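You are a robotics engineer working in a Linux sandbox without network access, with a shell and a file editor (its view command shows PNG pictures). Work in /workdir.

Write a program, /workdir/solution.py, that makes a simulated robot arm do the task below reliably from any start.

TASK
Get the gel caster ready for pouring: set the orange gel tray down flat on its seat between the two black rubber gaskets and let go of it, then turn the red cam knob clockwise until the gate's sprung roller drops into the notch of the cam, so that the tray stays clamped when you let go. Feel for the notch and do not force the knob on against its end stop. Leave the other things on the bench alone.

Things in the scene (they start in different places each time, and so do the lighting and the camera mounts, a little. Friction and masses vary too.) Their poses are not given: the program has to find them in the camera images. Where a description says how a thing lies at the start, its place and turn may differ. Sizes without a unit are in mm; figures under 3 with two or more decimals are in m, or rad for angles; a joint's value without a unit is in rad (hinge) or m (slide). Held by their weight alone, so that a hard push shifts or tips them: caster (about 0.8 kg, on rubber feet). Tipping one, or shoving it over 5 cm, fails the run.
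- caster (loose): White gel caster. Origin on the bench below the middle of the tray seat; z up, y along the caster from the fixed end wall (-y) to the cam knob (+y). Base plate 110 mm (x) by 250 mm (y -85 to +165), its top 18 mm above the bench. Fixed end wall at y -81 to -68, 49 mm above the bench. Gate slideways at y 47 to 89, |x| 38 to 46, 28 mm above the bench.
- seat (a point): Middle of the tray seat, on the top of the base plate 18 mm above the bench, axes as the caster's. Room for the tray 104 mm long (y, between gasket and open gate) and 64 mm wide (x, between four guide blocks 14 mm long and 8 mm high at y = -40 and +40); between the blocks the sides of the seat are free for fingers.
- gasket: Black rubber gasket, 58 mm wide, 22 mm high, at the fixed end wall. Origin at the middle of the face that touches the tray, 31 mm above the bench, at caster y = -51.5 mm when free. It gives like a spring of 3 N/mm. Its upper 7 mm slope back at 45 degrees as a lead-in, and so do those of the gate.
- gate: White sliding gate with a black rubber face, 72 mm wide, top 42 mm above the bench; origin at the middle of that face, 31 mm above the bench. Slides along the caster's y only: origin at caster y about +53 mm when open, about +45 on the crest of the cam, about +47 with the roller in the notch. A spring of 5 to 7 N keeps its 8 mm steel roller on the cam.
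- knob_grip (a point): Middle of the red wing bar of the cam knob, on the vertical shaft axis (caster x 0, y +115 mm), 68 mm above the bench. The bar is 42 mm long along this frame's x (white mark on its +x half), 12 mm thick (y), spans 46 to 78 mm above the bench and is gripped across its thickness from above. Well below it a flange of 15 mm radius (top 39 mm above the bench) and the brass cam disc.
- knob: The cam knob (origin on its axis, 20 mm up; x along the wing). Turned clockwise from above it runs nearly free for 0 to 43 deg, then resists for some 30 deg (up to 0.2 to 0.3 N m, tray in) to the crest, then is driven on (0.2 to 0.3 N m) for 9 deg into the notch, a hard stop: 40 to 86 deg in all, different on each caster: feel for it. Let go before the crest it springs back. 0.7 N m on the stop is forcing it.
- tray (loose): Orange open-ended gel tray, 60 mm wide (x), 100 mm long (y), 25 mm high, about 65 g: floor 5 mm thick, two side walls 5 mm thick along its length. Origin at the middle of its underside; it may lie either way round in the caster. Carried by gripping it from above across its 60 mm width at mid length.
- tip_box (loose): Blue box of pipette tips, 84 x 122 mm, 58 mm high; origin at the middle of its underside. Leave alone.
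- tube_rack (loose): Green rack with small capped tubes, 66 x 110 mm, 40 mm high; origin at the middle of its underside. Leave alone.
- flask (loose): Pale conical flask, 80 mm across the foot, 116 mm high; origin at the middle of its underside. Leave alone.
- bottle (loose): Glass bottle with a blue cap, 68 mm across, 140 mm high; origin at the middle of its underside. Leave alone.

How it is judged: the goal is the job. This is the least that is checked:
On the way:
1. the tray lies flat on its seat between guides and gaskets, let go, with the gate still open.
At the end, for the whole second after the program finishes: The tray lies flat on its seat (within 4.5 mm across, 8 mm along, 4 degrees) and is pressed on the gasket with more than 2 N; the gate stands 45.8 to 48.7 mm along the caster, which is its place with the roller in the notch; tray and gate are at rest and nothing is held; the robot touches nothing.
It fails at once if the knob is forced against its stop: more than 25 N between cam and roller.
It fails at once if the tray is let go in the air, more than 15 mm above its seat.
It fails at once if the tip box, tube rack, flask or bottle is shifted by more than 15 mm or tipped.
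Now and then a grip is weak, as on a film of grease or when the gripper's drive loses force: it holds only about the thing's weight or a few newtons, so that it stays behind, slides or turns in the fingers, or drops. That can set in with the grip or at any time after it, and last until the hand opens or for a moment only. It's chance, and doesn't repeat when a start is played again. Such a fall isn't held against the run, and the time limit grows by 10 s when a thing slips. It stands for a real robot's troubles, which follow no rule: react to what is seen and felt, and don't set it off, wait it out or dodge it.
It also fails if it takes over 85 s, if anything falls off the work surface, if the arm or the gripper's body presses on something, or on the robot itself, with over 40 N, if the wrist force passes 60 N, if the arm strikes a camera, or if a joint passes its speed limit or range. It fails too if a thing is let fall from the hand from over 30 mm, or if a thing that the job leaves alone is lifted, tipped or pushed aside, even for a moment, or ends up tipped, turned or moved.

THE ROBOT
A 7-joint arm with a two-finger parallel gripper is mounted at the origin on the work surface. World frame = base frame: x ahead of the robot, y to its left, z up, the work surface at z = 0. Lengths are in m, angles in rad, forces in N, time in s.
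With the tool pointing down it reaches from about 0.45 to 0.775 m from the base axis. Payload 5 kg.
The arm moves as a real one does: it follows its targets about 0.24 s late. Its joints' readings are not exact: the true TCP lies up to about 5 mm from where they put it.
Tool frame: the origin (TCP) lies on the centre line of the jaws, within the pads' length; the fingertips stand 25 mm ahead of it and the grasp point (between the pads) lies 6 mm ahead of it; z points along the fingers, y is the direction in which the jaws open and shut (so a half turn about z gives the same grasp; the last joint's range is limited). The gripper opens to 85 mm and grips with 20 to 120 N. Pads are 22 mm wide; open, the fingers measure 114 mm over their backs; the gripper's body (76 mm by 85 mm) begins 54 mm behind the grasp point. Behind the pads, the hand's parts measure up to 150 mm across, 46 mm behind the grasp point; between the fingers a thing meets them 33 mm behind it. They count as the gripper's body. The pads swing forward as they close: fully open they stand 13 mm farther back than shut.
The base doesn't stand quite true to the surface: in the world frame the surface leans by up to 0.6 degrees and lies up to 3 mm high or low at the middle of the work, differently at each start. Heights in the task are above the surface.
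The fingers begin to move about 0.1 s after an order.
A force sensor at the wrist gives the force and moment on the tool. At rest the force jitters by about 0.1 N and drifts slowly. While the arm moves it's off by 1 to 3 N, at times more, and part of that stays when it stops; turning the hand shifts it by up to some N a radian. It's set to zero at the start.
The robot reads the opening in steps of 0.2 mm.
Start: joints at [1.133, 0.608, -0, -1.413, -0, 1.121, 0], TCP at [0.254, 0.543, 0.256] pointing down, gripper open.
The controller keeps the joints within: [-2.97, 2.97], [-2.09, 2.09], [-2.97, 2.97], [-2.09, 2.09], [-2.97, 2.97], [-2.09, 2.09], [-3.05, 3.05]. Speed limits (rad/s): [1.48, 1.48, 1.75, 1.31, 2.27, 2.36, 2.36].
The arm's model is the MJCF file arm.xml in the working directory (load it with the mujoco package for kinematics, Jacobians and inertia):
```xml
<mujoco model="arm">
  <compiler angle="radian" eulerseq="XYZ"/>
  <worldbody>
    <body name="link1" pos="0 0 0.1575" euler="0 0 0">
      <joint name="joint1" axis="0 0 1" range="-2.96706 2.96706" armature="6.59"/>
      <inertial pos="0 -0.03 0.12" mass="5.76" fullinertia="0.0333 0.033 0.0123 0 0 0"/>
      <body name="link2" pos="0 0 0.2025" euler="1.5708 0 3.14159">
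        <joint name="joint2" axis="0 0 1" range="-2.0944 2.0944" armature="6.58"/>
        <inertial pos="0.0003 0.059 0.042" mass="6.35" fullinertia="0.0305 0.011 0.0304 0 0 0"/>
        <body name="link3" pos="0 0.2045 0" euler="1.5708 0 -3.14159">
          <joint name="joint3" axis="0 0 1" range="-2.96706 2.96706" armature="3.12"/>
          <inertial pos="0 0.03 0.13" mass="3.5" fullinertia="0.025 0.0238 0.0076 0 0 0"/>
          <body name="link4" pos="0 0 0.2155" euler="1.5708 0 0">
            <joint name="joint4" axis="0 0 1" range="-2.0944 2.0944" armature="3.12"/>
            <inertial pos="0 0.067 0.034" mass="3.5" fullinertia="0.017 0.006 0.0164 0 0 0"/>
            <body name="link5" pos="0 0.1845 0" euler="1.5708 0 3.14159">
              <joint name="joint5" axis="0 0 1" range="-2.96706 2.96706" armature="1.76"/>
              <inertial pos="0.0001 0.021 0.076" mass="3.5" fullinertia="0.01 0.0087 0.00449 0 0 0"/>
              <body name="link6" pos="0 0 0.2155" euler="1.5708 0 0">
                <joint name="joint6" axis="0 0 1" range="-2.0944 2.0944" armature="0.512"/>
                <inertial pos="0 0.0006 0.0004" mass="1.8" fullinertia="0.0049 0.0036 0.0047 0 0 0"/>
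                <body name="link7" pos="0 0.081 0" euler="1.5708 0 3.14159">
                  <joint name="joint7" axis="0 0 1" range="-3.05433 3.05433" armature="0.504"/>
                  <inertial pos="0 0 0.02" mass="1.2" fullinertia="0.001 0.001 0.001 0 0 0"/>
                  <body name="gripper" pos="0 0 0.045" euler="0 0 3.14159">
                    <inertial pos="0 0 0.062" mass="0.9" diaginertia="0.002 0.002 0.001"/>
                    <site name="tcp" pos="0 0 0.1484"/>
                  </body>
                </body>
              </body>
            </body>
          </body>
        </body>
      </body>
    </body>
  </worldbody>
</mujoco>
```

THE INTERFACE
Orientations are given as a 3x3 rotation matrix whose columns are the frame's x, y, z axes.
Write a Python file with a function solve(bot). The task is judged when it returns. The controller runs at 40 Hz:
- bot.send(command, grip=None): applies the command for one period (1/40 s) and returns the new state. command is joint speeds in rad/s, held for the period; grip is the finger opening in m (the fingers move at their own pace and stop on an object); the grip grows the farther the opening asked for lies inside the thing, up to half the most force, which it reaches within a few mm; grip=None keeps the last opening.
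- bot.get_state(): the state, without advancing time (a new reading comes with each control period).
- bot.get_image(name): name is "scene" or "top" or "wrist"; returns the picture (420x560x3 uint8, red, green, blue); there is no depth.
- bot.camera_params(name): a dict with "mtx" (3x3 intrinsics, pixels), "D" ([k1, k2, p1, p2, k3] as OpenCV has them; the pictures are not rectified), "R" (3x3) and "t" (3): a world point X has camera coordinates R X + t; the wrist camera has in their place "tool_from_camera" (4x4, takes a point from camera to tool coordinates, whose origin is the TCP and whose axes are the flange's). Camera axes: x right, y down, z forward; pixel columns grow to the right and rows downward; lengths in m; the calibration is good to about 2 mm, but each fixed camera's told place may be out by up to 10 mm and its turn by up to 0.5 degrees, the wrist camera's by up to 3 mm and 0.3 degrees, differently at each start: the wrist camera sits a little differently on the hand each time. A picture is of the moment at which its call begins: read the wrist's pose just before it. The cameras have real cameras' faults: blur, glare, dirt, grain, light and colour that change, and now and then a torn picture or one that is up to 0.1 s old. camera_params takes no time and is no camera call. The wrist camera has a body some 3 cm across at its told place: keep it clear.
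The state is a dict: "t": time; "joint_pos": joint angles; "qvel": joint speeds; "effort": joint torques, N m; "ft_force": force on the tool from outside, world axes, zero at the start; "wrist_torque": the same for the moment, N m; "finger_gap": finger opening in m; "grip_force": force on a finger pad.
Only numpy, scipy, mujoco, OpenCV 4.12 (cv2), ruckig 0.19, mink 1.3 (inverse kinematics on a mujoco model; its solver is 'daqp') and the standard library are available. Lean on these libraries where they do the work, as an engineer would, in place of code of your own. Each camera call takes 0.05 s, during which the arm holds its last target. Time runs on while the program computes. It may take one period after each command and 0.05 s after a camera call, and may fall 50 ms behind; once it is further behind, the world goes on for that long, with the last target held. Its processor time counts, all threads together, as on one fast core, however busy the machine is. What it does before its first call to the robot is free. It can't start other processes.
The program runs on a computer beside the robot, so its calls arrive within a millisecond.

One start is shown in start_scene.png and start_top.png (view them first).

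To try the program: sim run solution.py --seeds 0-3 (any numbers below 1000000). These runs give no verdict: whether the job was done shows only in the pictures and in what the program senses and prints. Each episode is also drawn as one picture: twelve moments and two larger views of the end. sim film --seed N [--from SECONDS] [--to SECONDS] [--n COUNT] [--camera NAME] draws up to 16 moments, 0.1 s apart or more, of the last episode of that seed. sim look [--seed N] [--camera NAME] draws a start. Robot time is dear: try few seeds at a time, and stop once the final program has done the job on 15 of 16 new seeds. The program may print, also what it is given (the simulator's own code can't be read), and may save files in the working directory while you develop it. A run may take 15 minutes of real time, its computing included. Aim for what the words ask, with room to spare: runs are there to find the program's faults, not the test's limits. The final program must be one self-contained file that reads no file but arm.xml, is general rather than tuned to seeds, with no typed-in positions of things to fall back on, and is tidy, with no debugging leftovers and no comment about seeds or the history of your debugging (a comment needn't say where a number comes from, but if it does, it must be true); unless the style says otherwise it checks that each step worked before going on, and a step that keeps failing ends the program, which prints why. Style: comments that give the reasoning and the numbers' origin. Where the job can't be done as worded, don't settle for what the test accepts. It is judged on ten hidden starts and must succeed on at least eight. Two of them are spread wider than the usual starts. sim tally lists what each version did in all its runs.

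View /workdir/start_scene.png

View /workdir/start_top.png

```bash
cd /workdir; ls -la; sim --help; sim run --help; sim look --help; sim film --help; nproc; python3 -V
```

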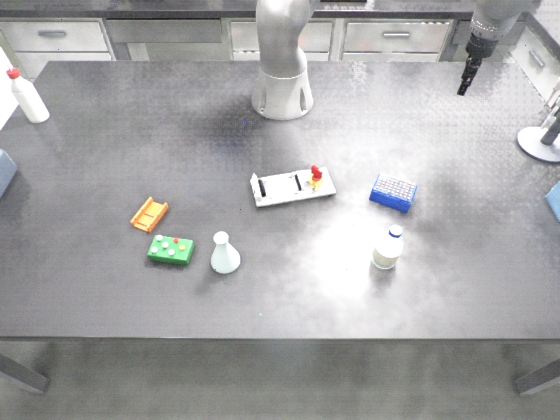

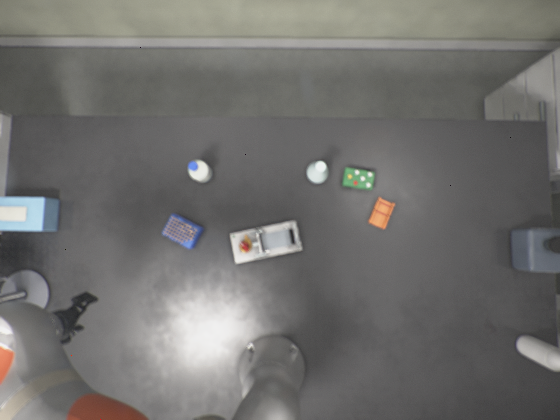

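```text
total 620
drwxr-xr-x  3 agent agent   4096 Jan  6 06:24 .
drwxr-xr-x 23 root  root    4096 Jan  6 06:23 ..
-rw-r--r--  1 agent agent   2247 Jan  1  1970 arm.xml
drwxr-xr-x  2 agent agent   4096 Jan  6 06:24 pics
-rw-r--r--  1 agent agent 331376 Jan  1  1970 start_scene.png
-rw-r--r--  1 agent agent 283166 Jan  1  1970 start_top.png
usage: sim [-h] {run,look,film,tally} ...

positional arguments:
  {run,look,film,tally}

options:
  -h, --help            show this help message and exit
usage: sim run [-h] [--seeds SEEDS] [--film] program

positional arguments:
  program

options:
  -h, --help     show this help message and exit
  --seeds SEEDS
  --film
usage: sim look [-h] [--seed SEED] [--camera CAMERA]

options:
  -h, --help       show this help message and exit
  --seed SEED
  --camera CAMERA
usage: sim film [-h] [--seed SEED] [--from START] [--to STOP] [--n N]
                [--camera CAMERA]

options:
  -h, --help       show this help message and exit
  --seed SEED
  --from START
  --to STOP
  --n N
  --camera CAMERA
4
Python 3.13.15
```

```bash
cd /workdir; ls pics; for s in 1 2 3 4 5 6; do sim look --seed $s --camera top; done; sim look --seed 1 --camera wrist; sim look --seed 1; sim tally; ls pics; python3 -c "import PIL, matplotlib"
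```

```text
picture: /workdir/pics/look_1.png
picture: /workdir/pics/look_2.png
picture: /workdir/pics/look_3.png
picture: /workdir/pics/look_4.png
picture: /workdir/pics/look_5.png
picture: /workdir/pics/look_6.png
picture: /workdir/pics/look_7.png
picture: /workdir/pics/look_8.png
no runs yet
look_1.png
look_2.png
look_3.png
look_4.png
look_5.png
look_6.png
look_7.png
look_8.png
Traceback (most recent call last):
  File "<string>", line 1, in <module>
    import PIL, matplotlib
ModuleNotFoundError: No module named 'matplotlib'
```

```bash
cd /workdir; python3 -c "
import cv2,numpy as np
I=[cv2.imread(f'pics/look_{i}.png') for i in range(1,9)]
print([i.shape for i in I])
I=[cv2.resize(i,(560,420)) for i in I]
cv2.imwrite('m.png',np.vstack([np.hstack(I[:3]),np.hstack(I[3:6]),np.hstack(I[6:]+[I[0]*0])]))"
```

View /workdir/m.png

```text
[(420, 560, 3), (420, 560, 3), (420, 560, 3), (420, 560, 3), (420, 560, 3), (420, 560, 3), (420, 560, 3), (420, 560, 3)]
```

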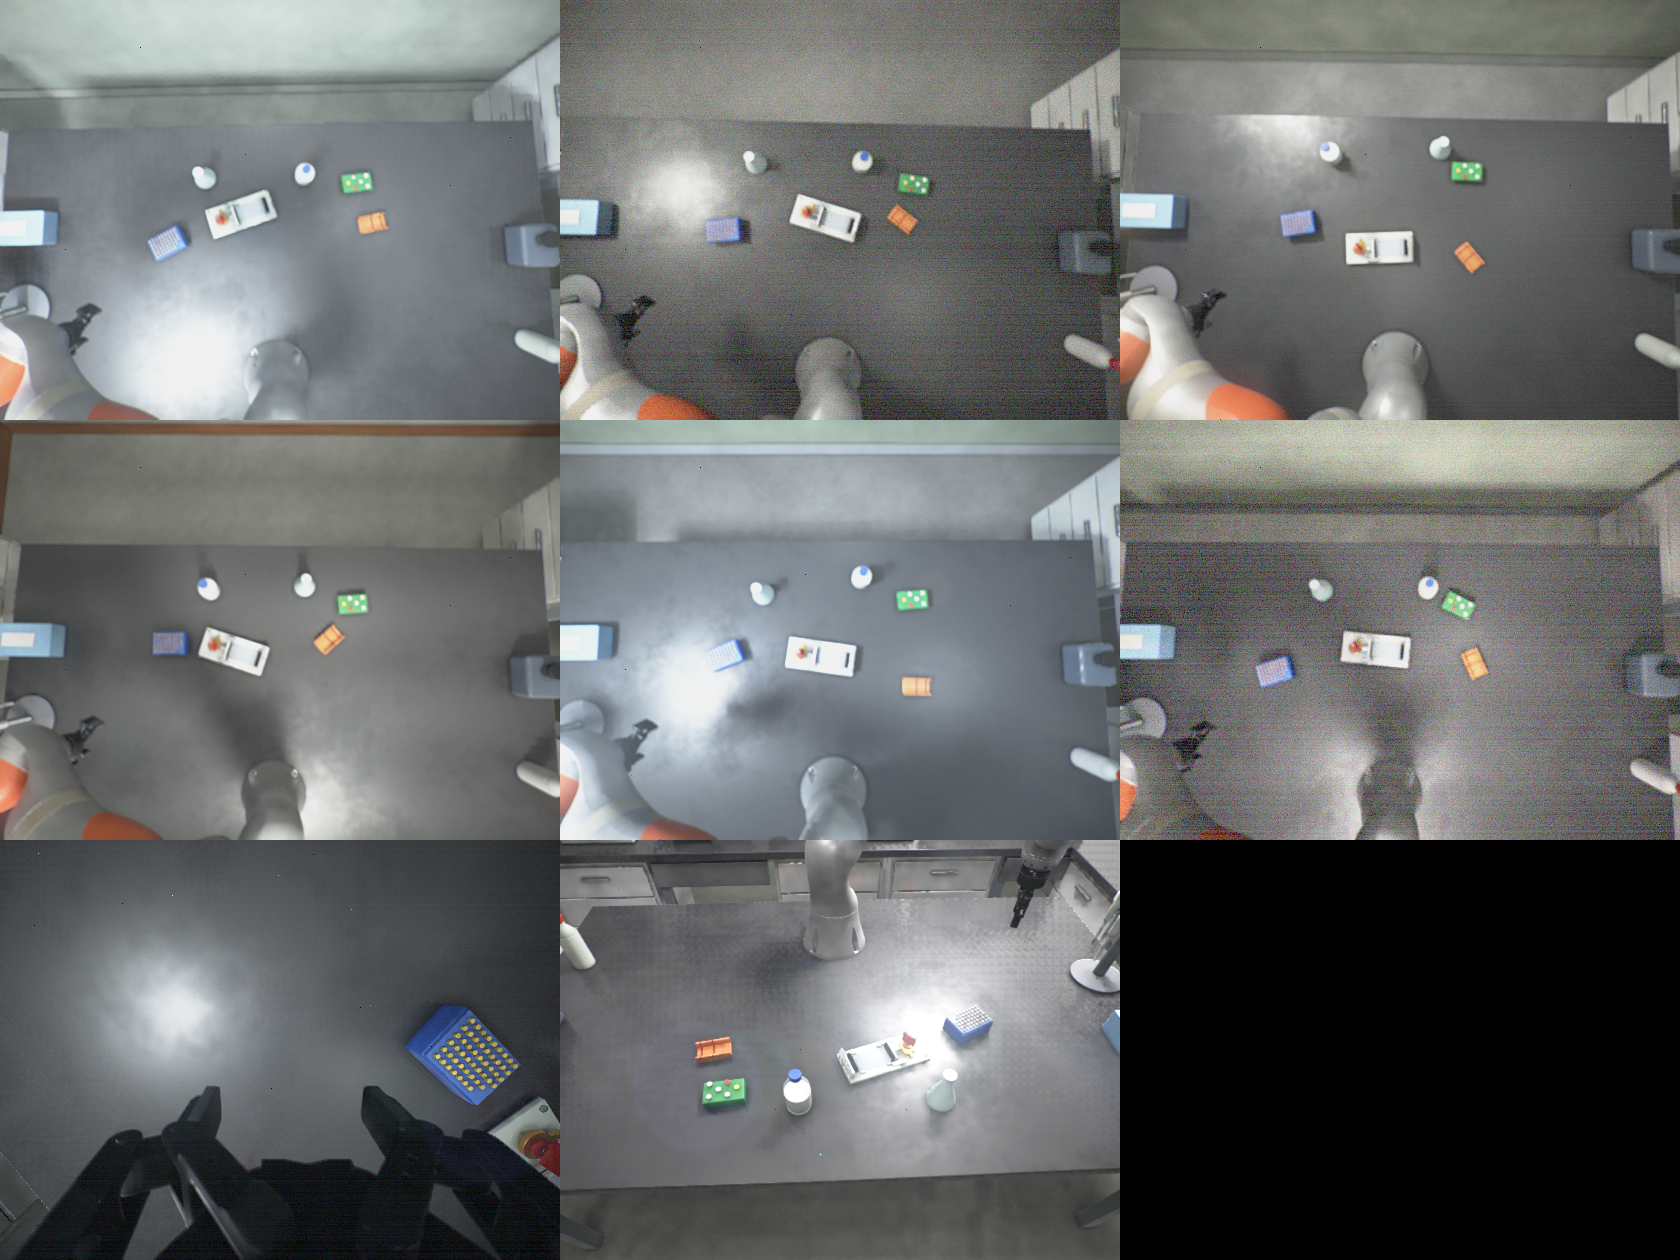

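```bash
cd /workdir; mkdir -p dev data; cat > dev/p0.py <<'E'
import numpy as np, pickle, time
def solve(bot):
    np.set_printoptions(precision=4,suppress=True)
    d={}
    for n in ('scene','top','wrist'):
        print(n,bot.camera_params(n)); d[n]=(bot.camera_params(n),bot.get_image(n))
    print(bot.get_state())
    pickle.dump(d,open(f'data/p0_{time.time():.0f}.pkl','wb'))
    for i in range(30):
        s=bot.send(np.array([0,0,0,0,0,0,0.5 if i<10 else 0]),grip=0.03)
        print(round(s['t'],3),s['joint_pos'][[1,6]],s['qvel'][6],s['finger_gap'],s['grip_force'],s['ft_force'],s['wrist_torque'],s['effort'][6])
E
sim run dev/p0.py --seeds 1; ls data pics
```

```text
seed 1: ran (2.2 s)
  peaks (forces smoothed over 0.04 s; joint_speed as a share of its limit): {'wrist_N': 0.09, 'joint_speed': 0.16}
  printed:
    scene {'mtx': array([[379.8462,   0.    , 276.07  ],
           [  0.    , 379.3737, 211.2325],
           [  0.    ,   0.    ,   1.    ]]), 'D': array([-0.0552,  0.0623, -0.0002,  0.0015, -0.0211]), 'R': array([[ 0.0414,  0.9991,  0.0078],
           [ 0.7761, -0.0272, -0.63  ],
           [-0.6292,  0.0321, -0.7766]]), 't': array([-0.0099, -0.4373,  1.477 ])}
    top {'mtx': array([[320.5563,   0.    , 281.67  ],
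           [  0.    , 320.6525, 203.8388],
           [  0.    ,   0.    ,   1.    ]]), 'D': array([-0.0326,  0.0369, -0.0002, -0.0002, -0.0128]), 'R': array([[-0.02  , -0.9998, -0.0046],
           [-0.9956,  0.0203, -0.092 ],
           [ 0.0921,  0.0028, -0.9957]]), 't': array([-0.0085,  0.615 ,  1.1747])}
    wrist {'mtx': array([[234.955,   0.   , 270.365],
           [  0.   , 251.72 , 205.3  ],
           [  0.   ,   0.   ,   1.   ]]), 'D': array([0., 0., 0., 0., 0.]), 'tool_from_camera': array([[ 0.0003, -0.9647, -0.2634,  0.066 ],
           [ 1.    ,  0.0006, -0.0011, -0.0138],
           [ 0.0012, -0.2633,  0.9647, -0.1184],
           [ 0.    ,  0.    ,  0.    ,  1.    ]])}
    {'t': 0.15, 'joint_pos': array([ 1.133 ,  0.6078,  0.    , -1.4132, -0.    ,  1.1206,  0.    ]), 'qvel': array([ 0.0007, -0.0034, -0.0007, -0.    ,  0.0017,  0.0008,  0.0011]), 'effort': array([ -0.4071, -58.1386,  -0.6611,  23.8954,  -0.6914,   0.0826,
             0.0531]), 'ft_force': array([ 0.0863, -0.0131, -0.0081]), 'wrist_torque': array([-0.0028, -0.0005, -0.0038]), 'grip_force': 0.0, 'finger_gap': 0.08532}
    0.175 [0.6078 0.    ] 0.002315841914007171 0.08532 0.0 [ 0.0401 -0.0751 -0.1656] [ 0.0029  0.0038 -0.0015] 0.030193383052591817
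    0.2 [ 0.6078 -0.    ] 0.001927238701983663 0.08532 0.0 [-0.0823 -0.0804 -0.1883] [-0.0033 -0.0043  0.0005] 0.00891320633424068
    0.225 [0.6078 0.0002] 0.0152687167284006 0.08532 0.0 [-0.0233 -0.1338 -0.1434] [-0.0027 -0.0045  0.0025] 0.4309842568655859
    0.25 [0.6078 0.0011] 0.05695936891418174 0.08532 0.0 [ 0.0152  0.0459 -0.3519] [0.     0.0028 0.004 ] 0.7567815358227882
    0.275 [0.6078 0.0031] 0.1076953700257341 0.08294399999999999 0.0 [ 0.0897  0.0978 -0.4654] [0.0042 0.0005 0.0089] 0.8378814643544309
    0.3 [0.6078 0.0064] 0.15602397610630656 0.07991999999999999 0.0 [-0.119   0.1682  0.0934] [0.0005 0.0028 0.009 ] 0.787610936943165
    0.325 [0.6078 0.011 ] 0.20881887274966993 0.07646399999999999 0.0 [0.0881 0.3356 0.2254] [-0.0013 -0.0021  0.0077] 0.7003095795721491
    0.35 [0.6078 0.0167] 0.24793347993070794 0.073224 0.0 [0.011  0.3543 0.336 ] [ 0.0032 -0.0039  0.0062] 0.6062886602189842
    0.375 [0.6078 0.0235] 0.288032518462536 0.069768 0.0 [-0.3847  0.0434 -0.4946] [-0.0003  0.0045  0.0053] 0.5083871000800171
    0.4 [0.6078 0.0312] 0.3235684110296377 0.066312 0.0 [0.1964 0.0987 0.2336] [-0.0034 -0.0034  0.0119] 0.49914005961016933
    0.425 [0.6078 0.0397] 0.3543138922357815 0.06264 0.0 [-0.2371  0.3826  0.1665] [0.0017 0.0033 0.0046] 0.41257295695370216
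    0.45 [0.6078 0.0488] 0.3749169873134518 0.058968 0.0 [-0.4233  0.2956  0.328 ] [ 0.0018 -0.0062  0.0083] 0.3630039665953091
    0.475 [0.6078 0.0584] 0.3785162022308008 0.055296 0.0 [-0.0512  0.4194  0.2387] [ 0.0108 -0.002  -0.0022] -0.22392790191031176
    0.5 [0.6078 0.0677] 0.36008112662686237 0.051623999999999996 0.0 [-0.1603  0.4193  0.4678] [-0.0038  0.0012  0.0035] -0.4816501303604601
    0.525 [0.6078 0.0763] 0.3243436654166787 0.047736 0.0 [-0.3314  0.3578  0.2989] [ 0.0009 -0.0051 -0.0014] -0.5539647054586454
    0.55 [0.6078 0.0839] 0.28554127885757796 0.043848 0.0 [-0.2562  0.1345  0.4922] [ 0.0041 -0.0052 -0.0006] -0.5399084656180096
    0.575 [0.6078 0.0906] 0.24387472751410616 0.039959999999999996 0.0 [-0.0162 -0.0614  0.517 ] [-0.0057  0.0017 -0.0041] -0.5092269163371341
    0.6 [0.6078 0.0964] 0.21088903500089898 0.036072 0.0 [-0.2752 -0.3116 -0.0707] [-0.0011  0.0067 -0.0104] -0.6067165813389838
    0.625 [0.6078 0.1013] 0.182650461824323 0.032184 0.0 [-0.0467 -0.0553 -0.2116] [ 0.0008 -0.0002 -0.0024] -0.5014259760465458
    0.65 [0.6078 0.1054] 0.1497989099146083 0.030456 0.0 [-0.1514 -0.118  -0.2663] [-0.0008  0.0039 -0.0028] -0.402661288503789
    0.675 [0.6078 0.1089] 0.1273868350703492 0.030024 0.0 [-0.4406 -0.1337 -0.2702] [-0.     -0.0006 -0.001 ] -0.2798085102933669
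    0.7 [0.6078 0.1118] 0.10407094127666518 0.030024 0.0 [-0.2349 -0.1078 -0.3128] [-0.0024  0.0067 -0.0029] -0.2479897030342052
    0.725 [0.6078 0.1141] 0.08930406219244423 0.030024 0.0 [-0.498  -0.399  -0.8018] [-0.0014  0.0067 -0.0086] -0.2592913720497998
    0.75 [0.6078 0.1161] 0.07381846460291643 0.030024 0.0 [-0.511   0.0675 -0.629 ] [-0.0081  0.0098  0.0097] -0.215448899063308
    0.775 [0.6078 0.1178] 0.05802934111833002 0.030024 0.0 [-0.5652 -0.1304 -0.6181] [-0.0079  0.0039  0.0022] -0.17444566561457803
    0.8 [0.6078 0.1191] 0.04985390009065557 0.030024 0.0 [-0.5456 -0.2425 -0.185 ] [-0.0056  0.0074  0.0029] -0.2001768813405343
    0.825 [0.6078 0.1202] 0.039597877425528664 0.030024 0.0 [-0.6381 -0.2216 -0.2647] [-0.0051  0.0038  0.006 ] -0.10141865454994263
    0.85 [0.6078 0.1211] 0.033197588122461354 0.030024 0.0 [-0.647  -0.1942 -0.0065] [-0.0043  0.0009  0.0087] -0.07271785441163456
    0.875 [0.6078 0.1218] 0.02581820727647523 0.030024 0.0 [-0.7678 -0.2311 -0.1806] [-0.0018  0.0049  0.0043] -0.11041640231344257
    0.9 [0.6078 0.1224] 0.021420014487261538 0.030024 0.0 [-0.5978 -0.1498 -0.1407] [-0.0084  0.0007  0.0096] -0.037807680297394404
seed 1 drawn, picture: /workdir/pics/film_1_1.png
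1 run
data:
p0_1799216696.pkl

pics:
film_1_1.png
look_1.png
look_2.png
look_3.png
look_4.png
look_5.png
look_6.png
look_7.png
look_8.png
```

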